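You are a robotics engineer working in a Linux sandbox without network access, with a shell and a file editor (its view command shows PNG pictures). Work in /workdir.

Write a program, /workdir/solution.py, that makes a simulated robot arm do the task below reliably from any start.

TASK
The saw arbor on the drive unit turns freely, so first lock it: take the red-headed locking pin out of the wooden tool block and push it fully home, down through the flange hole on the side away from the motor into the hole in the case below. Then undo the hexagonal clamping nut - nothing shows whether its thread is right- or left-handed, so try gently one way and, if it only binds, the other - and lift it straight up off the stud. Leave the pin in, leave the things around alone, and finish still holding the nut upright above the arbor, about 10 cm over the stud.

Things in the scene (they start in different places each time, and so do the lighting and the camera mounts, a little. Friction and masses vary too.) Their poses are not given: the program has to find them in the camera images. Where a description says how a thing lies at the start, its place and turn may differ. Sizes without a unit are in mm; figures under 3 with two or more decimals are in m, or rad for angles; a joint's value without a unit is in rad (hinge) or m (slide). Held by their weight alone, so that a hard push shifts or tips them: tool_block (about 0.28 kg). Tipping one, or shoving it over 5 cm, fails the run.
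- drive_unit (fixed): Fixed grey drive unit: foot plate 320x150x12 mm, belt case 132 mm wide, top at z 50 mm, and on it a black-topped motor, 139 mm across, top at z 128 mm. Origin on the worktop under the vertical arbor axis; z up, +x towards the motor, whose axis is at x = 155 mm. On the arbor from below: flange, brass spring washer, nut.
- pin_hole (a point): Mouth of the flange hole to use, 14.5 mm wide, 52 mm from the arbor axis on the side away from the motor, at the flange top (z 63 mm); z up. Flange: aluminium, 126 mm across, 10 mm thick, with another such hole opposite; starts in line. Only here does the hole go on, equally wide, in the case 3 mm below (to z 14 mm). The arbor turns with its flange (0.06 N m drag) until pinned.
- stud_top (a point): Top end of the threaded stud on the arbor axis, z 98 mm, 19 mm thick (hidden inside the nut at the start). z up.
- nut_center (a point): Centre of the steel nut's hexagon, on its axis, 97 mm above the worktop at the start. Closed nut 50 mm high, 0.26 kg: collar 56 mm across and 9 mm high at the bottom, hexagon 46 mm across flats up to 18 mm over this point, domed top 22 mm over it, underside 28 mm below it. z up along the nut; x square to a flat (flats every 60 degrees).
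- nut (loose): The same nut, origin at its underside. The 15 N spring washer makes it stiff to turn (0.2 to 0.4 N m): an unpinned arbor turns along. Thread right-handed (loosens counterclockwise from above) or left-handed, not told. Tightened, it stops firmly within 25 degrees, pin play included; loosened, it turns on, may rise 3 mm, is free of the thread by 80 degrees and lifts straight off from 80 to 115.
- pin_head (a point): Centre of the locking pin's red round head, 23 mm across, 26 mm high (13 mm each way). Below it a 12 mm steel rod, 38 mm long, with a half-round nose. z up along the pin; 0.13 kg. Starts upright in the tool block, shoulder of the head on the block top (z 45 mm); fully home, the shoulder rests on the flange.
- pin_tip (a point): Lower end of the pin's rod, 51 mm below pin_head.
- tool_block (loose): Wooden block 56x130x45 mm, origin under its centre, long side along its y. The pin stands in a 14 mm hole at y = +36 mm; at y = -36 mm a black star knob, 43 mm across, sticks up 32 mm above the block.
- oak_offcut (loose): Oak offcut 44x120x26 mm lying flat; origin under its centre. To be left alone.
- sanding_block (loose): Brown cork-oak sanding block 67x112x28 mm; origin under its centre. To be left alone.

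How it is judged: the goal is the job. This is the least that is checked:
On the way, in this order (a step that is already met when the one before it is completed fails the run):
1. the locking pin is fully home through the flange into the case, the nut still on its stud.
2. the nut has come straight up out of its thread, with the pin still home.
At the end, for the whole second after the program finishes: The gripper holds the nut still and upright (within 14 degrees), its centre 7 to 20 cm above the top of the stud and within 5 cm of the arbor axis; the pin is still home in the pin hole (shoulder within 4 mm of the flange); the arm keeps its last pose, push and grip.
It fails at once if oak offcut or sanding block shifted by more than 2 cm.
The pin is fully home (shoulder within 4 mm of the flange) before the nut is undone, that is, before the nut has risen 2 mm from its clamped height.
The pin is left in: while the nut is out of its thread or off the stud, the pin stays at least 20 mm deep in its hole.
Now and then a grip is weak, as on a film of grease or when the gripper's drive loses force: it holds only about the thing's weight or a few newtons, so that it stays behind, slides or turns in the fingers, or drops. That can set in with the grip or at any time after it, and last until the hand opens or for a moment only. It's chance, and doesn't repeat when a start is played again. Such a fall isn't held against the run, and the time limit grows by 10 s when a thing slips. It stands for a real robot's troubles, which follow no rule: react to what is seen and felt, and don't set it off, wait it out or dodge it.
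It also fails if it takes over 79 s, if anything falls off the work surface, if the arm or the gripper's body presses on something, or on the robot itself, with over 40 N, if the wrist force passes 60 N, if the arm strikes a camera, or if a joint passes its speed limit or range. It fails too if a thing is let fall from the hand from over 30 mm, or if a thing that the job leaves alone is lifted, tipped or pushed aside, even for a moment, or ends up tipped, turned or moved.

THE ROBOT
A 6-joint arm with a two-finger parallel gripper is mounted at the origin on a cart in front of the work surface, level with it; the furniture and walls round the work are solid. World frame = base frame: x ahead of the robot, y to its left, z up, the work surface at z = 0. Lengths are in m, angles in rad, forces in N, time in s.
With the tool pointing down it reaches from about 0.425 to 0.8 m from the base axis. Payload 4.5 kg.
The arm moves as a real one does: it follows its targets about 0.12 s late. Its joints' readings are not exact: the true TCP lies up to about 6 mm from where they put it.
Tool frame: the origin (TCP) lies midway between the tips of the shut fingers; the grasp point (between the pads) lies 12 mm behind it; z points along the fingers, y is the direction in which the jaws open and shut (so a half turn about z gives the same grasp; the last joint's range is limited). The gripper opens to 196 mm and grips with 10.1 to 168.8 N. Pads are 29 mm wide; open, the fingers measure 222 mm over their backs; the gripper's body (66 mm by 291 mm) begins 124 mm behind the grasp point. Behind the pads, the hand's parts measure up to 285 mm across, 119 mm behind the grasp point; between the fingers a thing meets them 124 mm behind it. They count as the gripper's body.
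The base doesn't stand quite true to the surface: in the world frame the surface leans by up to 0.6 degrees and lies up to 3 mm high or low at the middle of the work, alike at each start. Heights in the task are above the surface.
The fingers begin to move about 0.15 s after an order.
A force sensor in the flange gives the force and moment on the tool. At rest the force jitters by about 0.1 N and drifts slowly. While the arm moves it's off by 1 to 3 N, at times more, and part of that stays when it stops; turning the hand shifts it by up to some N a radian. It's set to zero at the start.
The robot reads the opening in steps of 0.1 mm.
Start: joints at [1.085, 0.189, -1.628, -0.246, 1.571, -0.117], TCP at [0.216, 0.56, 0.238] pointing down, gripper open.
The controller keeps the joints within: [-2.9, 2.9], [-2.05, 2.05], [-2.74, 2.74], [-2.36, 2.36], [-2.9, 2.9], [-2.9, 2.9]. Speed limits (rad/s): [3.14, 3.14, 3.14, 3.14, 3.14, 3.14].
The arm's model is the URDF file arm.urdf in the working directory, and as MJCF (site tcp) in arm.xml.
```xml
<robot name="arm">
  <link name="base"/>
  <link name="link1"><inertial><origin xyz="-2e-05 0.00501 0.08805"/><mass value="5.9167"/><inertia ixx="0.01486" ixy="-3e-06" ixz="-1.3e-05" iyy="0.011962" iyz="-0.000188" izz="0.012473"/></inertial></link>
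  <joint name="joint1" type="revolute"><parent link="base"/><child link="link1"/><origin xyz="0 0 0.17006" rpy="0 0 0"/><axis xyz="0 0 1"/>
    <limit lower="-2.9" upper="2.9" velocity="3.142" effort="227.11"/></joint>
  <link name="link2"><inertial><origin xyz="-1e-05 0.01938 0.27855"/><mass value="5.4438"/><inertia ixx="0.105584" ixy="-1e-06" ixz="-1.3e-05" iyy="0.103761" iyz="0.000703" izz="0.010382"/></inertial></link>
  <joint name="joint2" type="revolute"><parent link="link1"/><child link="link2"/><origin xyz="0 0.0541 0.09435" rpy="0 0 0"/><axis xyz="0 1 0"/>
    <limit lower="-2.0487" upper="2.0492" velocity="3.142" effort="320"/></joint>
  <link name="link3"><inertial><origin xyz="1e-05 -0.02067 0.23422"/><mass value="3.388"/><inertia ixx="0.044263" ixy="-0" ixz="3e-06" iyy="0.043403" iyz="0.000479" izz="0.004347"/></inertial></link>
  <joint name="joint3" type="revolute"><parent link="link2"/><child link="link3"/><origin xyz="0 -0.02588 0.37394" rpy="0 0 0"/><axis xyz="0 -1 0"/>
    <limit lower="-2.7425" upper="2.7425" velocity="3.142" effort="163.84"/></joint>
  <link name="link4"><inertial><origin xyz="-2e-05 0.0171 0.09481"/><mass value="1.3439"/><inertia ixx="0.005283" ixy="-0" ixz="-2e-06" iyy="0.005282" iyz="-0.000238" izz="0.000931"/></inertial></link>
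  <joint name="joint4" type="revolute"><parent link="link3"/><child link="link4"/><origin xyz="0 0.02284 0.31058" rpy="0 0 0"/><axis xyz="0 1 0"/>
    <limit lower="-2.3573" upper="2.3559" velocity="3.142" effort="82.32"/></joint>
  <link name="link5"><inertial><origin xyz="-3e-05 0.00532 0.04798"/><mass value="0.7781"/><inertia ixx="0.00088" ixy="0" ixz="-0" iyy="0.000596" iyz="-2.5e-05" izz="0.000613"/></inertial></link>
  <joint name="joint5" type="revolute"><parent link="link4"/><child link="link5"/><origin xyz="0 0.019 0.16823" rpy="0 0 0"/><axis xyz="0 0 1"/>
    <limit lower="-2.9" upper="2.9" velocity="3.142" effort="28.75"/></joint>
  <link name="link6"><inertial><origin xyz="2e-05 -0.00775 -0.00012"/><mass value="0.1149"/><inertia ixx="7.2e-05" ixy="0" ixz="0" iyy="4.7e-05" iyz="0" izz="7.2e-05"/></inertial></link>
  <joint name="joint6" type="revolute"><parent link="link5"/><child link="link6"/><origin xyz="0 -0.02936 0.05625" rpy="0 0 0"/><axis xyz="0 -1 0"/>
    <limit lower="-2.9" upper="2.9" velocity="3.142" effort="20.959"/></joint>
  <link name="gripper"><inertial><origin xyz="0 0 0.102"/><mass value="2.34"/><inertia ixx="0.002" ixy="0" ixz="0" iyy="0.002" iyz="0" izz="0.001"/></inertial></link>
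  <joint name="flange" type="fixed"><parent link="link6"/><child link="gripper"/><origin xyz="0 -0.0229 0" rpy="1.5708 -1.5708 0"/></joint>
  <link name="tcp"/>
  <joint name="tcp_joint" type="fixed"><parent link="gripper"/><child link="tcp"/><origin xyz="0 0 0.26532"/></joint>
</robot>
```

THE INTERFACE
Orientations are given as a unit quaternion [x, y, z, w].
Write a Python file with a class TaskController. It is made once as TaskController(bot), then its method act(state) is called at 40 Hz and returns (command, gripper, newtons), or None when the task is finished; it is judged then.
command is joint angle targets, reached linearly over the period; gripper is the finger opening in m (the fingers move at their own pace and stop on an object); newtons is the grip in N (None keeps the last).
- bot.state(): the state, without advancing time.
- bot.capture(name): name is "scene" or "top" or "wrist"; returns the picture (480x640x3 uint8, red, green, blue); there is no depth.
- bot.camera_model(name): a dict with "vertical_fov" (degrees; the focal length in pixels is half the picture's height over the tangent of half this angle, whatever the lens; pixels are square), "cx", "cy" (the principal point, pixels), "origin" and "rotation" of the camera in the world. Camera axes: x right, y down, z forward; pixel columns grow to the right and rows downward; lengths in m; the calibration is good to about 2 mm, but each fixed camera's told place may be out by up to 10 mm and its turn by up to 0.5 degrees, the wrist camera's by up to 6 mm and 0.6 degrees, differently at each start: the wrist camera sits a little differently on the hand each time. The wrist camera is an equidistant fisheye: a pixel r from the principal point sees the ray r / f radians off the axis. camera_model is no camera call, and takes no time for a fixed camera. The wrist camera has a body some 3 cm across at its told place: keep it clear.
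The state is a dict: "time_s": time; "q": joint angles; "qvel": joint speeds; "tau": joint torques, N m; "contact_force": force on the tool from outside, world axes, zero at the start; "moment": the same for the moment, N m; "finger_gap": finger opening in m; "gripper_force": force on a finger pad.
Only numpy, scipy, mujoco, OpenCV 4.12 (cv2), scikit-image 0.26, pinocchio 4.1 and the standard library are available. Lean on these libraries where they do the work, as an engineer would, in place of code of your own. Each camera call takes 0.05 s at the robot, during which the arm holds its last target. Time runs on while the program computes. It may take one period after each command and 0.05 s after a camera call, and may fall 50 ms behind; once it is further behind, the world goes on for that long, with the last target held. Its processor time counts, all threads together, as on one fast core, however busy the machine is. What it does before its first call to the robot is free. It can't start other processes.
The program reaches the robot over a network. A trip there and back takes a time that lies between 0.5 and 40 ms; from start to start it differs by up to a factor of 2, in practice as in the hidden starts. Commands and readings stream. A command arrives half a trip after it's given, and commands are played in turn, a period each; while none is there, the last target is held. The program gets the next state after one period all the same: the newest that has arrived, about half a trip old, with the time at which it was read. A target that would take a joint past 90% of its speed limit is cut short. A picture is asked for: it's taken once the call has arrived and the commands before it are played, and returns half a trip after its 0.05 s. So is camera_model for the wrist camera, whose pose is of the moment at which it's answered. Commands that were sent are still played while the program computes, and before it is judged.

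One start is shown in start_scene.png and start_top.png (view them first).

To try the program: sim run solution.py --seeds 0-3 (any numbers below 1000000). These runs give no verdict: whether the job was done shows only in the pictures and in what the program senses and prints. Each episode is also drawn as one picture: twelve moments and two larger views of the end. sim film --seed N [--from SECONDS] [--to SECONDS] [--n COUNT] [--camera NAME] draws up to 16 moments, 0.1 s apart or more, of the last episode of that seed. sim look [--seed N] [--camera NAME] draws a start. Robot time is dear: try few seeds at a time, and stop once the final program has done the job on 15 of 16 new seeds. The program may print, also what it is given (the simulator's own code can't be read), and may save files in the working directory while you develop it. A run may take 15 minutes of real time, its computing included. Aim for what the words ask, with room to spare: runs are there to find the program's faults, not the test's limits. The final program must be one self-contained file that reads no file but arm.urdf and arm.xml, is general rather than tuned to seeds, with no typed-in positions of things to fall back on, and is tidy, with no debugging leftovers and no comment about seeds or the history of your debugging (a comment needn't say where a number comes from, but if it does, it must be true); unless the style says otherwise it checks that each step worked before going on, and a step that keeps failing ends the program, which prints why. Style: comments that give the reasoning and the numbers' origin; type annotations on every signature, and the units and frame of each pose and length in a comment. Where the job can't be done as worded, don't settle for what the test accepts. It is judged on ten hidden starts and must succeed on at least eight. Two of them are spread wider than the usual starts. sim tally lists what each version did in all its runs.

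View /workdir/start_scene.png

View /workdir/start_top.png

```bash
cd /workdir; ls -la; cat arm.xml; sim --help; nproc
```

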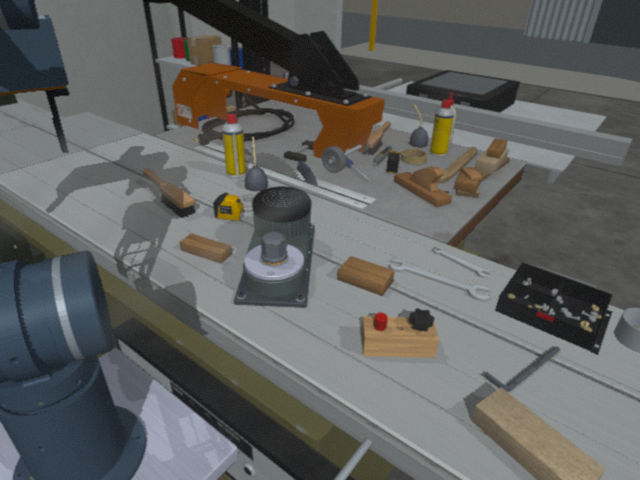

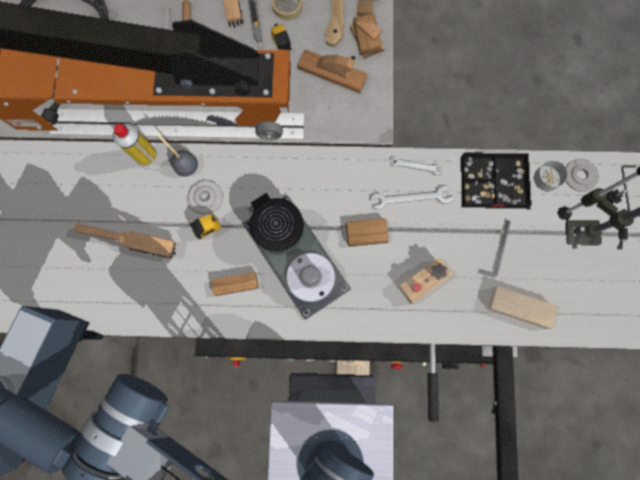

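```text
total 980
drwxr-xr-x  3 agent agent   4096 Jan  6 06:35 .
drwxr-xr-x 23 root  root    4096 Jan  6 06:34 ..
-rw-r--r--  1 agent agent   3059 Jan  1  1970 arm.urdf
-rw-r--r--  1 agent agent   2099 Jan  1  1970 arm.xml
drwxr-xr-x  2 agent agent   4096 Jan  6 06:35 pics
-rw-r--r--  1 agent agent 487377 Jan  1  1970 start_scene.png
-rw-r--r--  1 agent agent 491796 Jan  1  1970 start_top.png
<mujoco model="arm">
  <compiler angle="radian" eulerseq="XYZ"/>
  <worldbody>
    <body name="link1" pos="0 0 0.17006" euler="0 0 0">
      <joint name="joint1" axis="0 0 1" range="-2.9 2.9" armature="1.38"/>
      <inertial pos="-2e-05 0.00501 0.08805" mass="5.9167" fullinertia="0.01486 0.011962 0.012473 -3e-06 -1.3e-05 -0.000188"/>
      <body name="link2" pos="0 0.0541 0.09435" euler="0 0 0">
        <joint name="joint2" axis="0 1 0" range="-2.0487 2.0492" armature="2.33"/>
        <inertial pos="-1e-05 0.01938 0.27855" mass="5.4438" fullinertia="0.105584 0.103761 0.010382 -1e-06 -1.3e-05 0.000703"/>
        <body name="link3" pos="0 -0.02588 0.37394" euler="0 0 0">
          <joint name="joint3" axis="0 -1 0" range="-2.7425 2.7425" armature="0.855"/>
          <inertial pos="1e-05 -0.02067 0.23422" mass="3.388" fullinertia="0.044263 0.043403 0.004347 -0 3e-06 0.000479"/>
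          <body name="link4" pos="0 0.02284 0.31058" euler="0 0 0">
            <joint name="joint4" axis="0 1 0" range="-2.3573 2.3559" armature="0.515"/>
            <inertial pos="-2e-05 0.0171 0.09481" mass="1.3439" fullinertia="0.005283 0.005282 0.000931 -0 -2e-06 -0.000238"/>
            <body name="link5" pos="0 0.019 0.16823" euler="0 0 0">
              <joint name="joint5" axis="0 0 1" range="-2.9 2.9" armature="0.165"/>
              <inertial pos="-3e-05 0.00532 0.04798" mass="0.7781" fullinertia="0.00088 0.000596 0.000613 0 -0 -2.5e-05"/>
              <body name="link6" pos="0 -0.02936 0.05625" euler="0 0 0">
                <joint name="joint6" axis="0 -1 0" range="-2.9 2.9" armature="0.117"/>
                <inertial pos="2e-05 -0.00775 -0.00012" mass="0.1149" fullinertia="7.2e-05 4.7e-05 7.2e-05 0 0 0"/>
                <body name="gripper" pos="0 -0.0229 0" euler="1.5708 -1.5708 0">
                  <inertial pos="0 0 0.102" mass="2.34" diaginertia="0.002 0.002 0.001"/>
                  <site name="tcp" pos="0 0 0.26532"/>
                </body>
              </body>
            </body>
          </body>
        </body>
      </body>
    </body>
  </worldbody>
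</mujoco>usage: sim [-h] {run,look,film,tally} ...

positional arguments:
  {run,look,film,tally}

options:
  -h, --help            show this help message and exit
4
```

```bash
cd /workdir; sim run --help; sim look --help; sim film --help; sim tally --help; ls pics; python3 -V; python3 -c "import matplotlib" ; for s in 1 2 3 4 5 6; do sim look --seed $s --camera top; done; sim look --seed 0 --camera wrist
```

```text
usage: sim run [-h] [--seeds SEEDS] [--film] program

positional arguments:
  program

options:
  -h, --help     show this help message and exit
  --seeds SEEDS
  --film
usage: sim look [-h] [--seed SEED] [--camera CAMERA]

options:
  -h, --help       show this help message and exit
  --seed SEED
  --camera CAMERA
usage: sim film [-h] [--seed SEED] [--from START] [--to STOP] [--n N]
                [--camera CAMERA]

options:
  -h, --help       show this help message and exit
  --seed SEED
  --from START
  --to STOP
  --n N
  --camera CAMERA
usage: sim tally [-h] [program]

positional arguments:
  program

options:
  -h, --help  show this help message and exit
Python 3.13.15
picture: /workdir/pics/look_1.png
picture: /workdir/pics/look_2.png
picture: /workdir/pics/look_3.png
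picture: /workdir/pics/look_4.png
picture: /workdir/pics/look_5.png
picture: /workdir/pics/look_6.png
picture: /workdir/pics/look_7.png
Traceback (most recent call last):
  File "<string>", line 1, in <module>
    import matplotlib
ModuleNotFoundError: No module named 'matplotlib'
```

```bash
cd /workdir; python3 -c "
import cv2,numpy as np
im=[cv2.imread(f'pics/look_{i}.png') for i in range(1,7)]
print(im[0].shape)
cv2.imwrite('m.png',np.vstack([np.hstack(im[:2]),np.hstack(im[2:4]),np.hstack(im[4:])]))"
```

View /workdir/m.png

View /workdir/pics/look_7.png

```text
(480, 640, 3)
```

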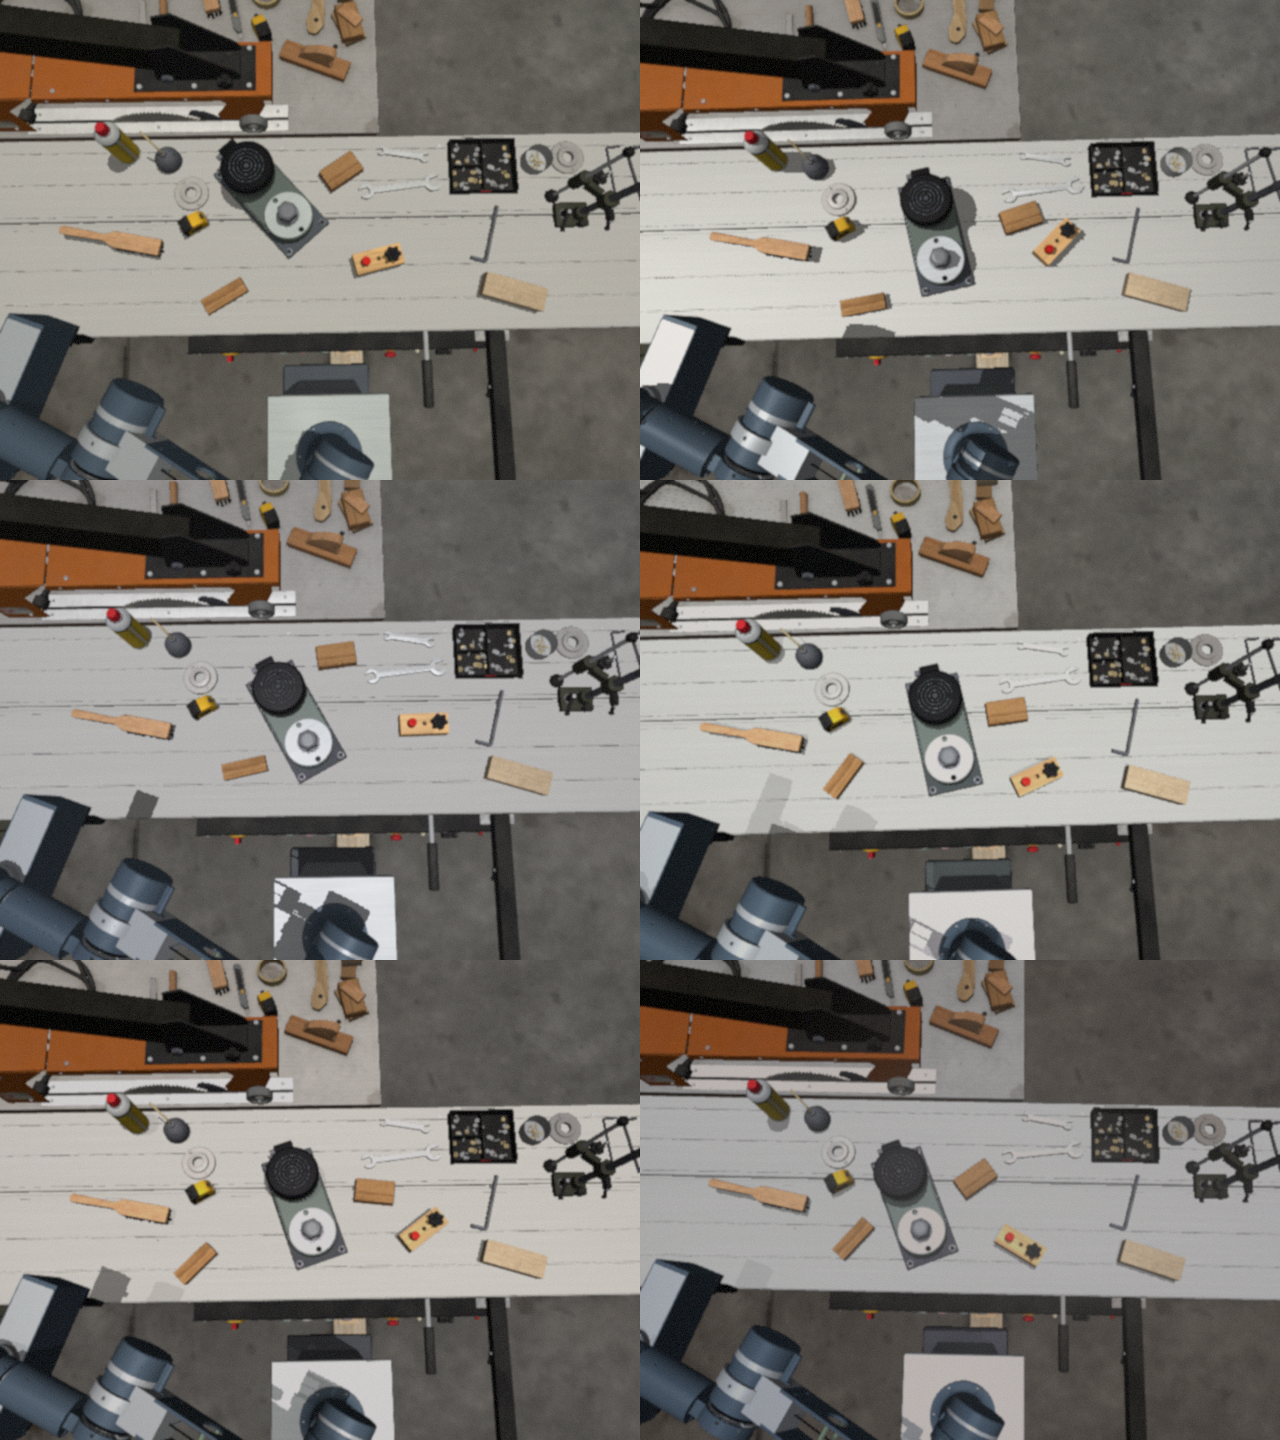

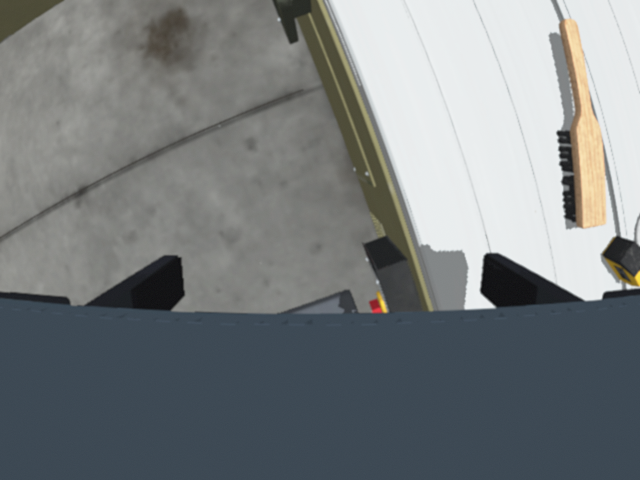

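```bash
cd /workdir; mkdir -p d; cat > p0.py <<'E'
import numpy as np, mujoco, pickle, time
class TaskController:
    def __init__(s,bot):
        s.bot=bot
        m=mujoco.MjModel.from_xml_path('arm.xml'); d=mujoco.MjData(m)
        st=bot.state(); print(st)
        d.qpos[:]=st['q']; mujoco.mj_kinematics(m,d)
        R=d.site_xmat[0].reshape(3,3); p=d.site_xpos[0]
        print(p,R)
        out={}
        for n in ['top','scene','wrist']:
            c=bot.camera_model(n); print(n,c); out[n]=(c,bot.capture(n))
        from scipy.spatial.transform import Rotation as Ro
        r=np.array(c['rotation']); Rc=Ro.from_quat(r).as_matrix() if r.size==4 else r
        print(R.T@(np.array(c['origin'])-p), R.T@Rc)
        pickle.dump(out,open('d/p0.pkl','wb'))
    def act(s,st): return None
E
sim run p0.py --seeds 0; ls d
```

```text
seed 0: ran (1.45 s)
  peaks (forces smoothed over 0.04 s; joint_speed as a share of its limit): {'wrist_N': 0.03, 'joint_speed': 0.0}
  printed:
    {'time_s': 0.0, 'q': array([ 1.0849994 ,  0.18928349, -1.62876833, -0.24562199,  1.57080066,
           -0.11700391]), 'qvel': array([ 2.04678724e-03, -1.17206408e-03, -3.97790433e-03, -1.42818567e-03,
           -3.00571365e-03,  9.64394805e-05]), 'tau': array([-6.54567479e-02, -3.74248435e+01,  2.92422080e+01, -8.22975235e+00,
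           -1.02107208e-02,  1.10307006e-02]), 'contact_force': array([0., 0., 0.]), 'moment': array([-6.61931944e-05, -9.31359392e-04,  5.63388982e-04]), 'gripper_force': 0.0, 'finger_gap': 0.196444}
    [0.21606907 0.55927501 0.23771236] [[ 3.60492671e-01  9.32761728e-01 -7.69963476e-04]
     [ 9.32760636e-01 -3.60493439e-01 -1.44116036e-03]
     [-1.62182601e-03 -1.98663873e-04 -9.99998665e-01]]
    top {'vertical_fov': 50.75765734138503, 'cx': 325.5466111596499, 'cy': 241.34673849949866, 'origin': array([0.32948809, 0.0189549 , 1.37621956]), 'rotation': array([-0.70381976,  0.70418959, -0.06517729,  0.06713195])}
    scene {'vertical_fov': 55.91428803369757, 'cx': 318.2220139923515, 'cy': 239.4842021188122, 'origin': array([-0.09694583, -0.48959938,  0.57872307]), 'rotation': array([ 0.77203438, -0.40806953,  0.20933557, -0.44002364])}
    wrist {'vertical_fov': 61.63596858848849, 'cx': 323.82730751877267, 'cy': 236.4206390104139, 'origin': array([0.23818893, 0.62755363, 0.48398424]), 'rotation': array([ 0.9782599 , -0.18217219, -0.01776898,  0.09749426])}
    [ 0.07126224 -0.00403036 -0.24638698] [[ 6.47080569e-04 -9.80677007e-01 -1.95632791e-01]
     [ 9.99999334e-01  4.47584121e-04  1.06395600e-03]
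     [-9.55835056e-04 -1.95633349e-01  9.80676644e-01]]
1 run
p0.pkl
```

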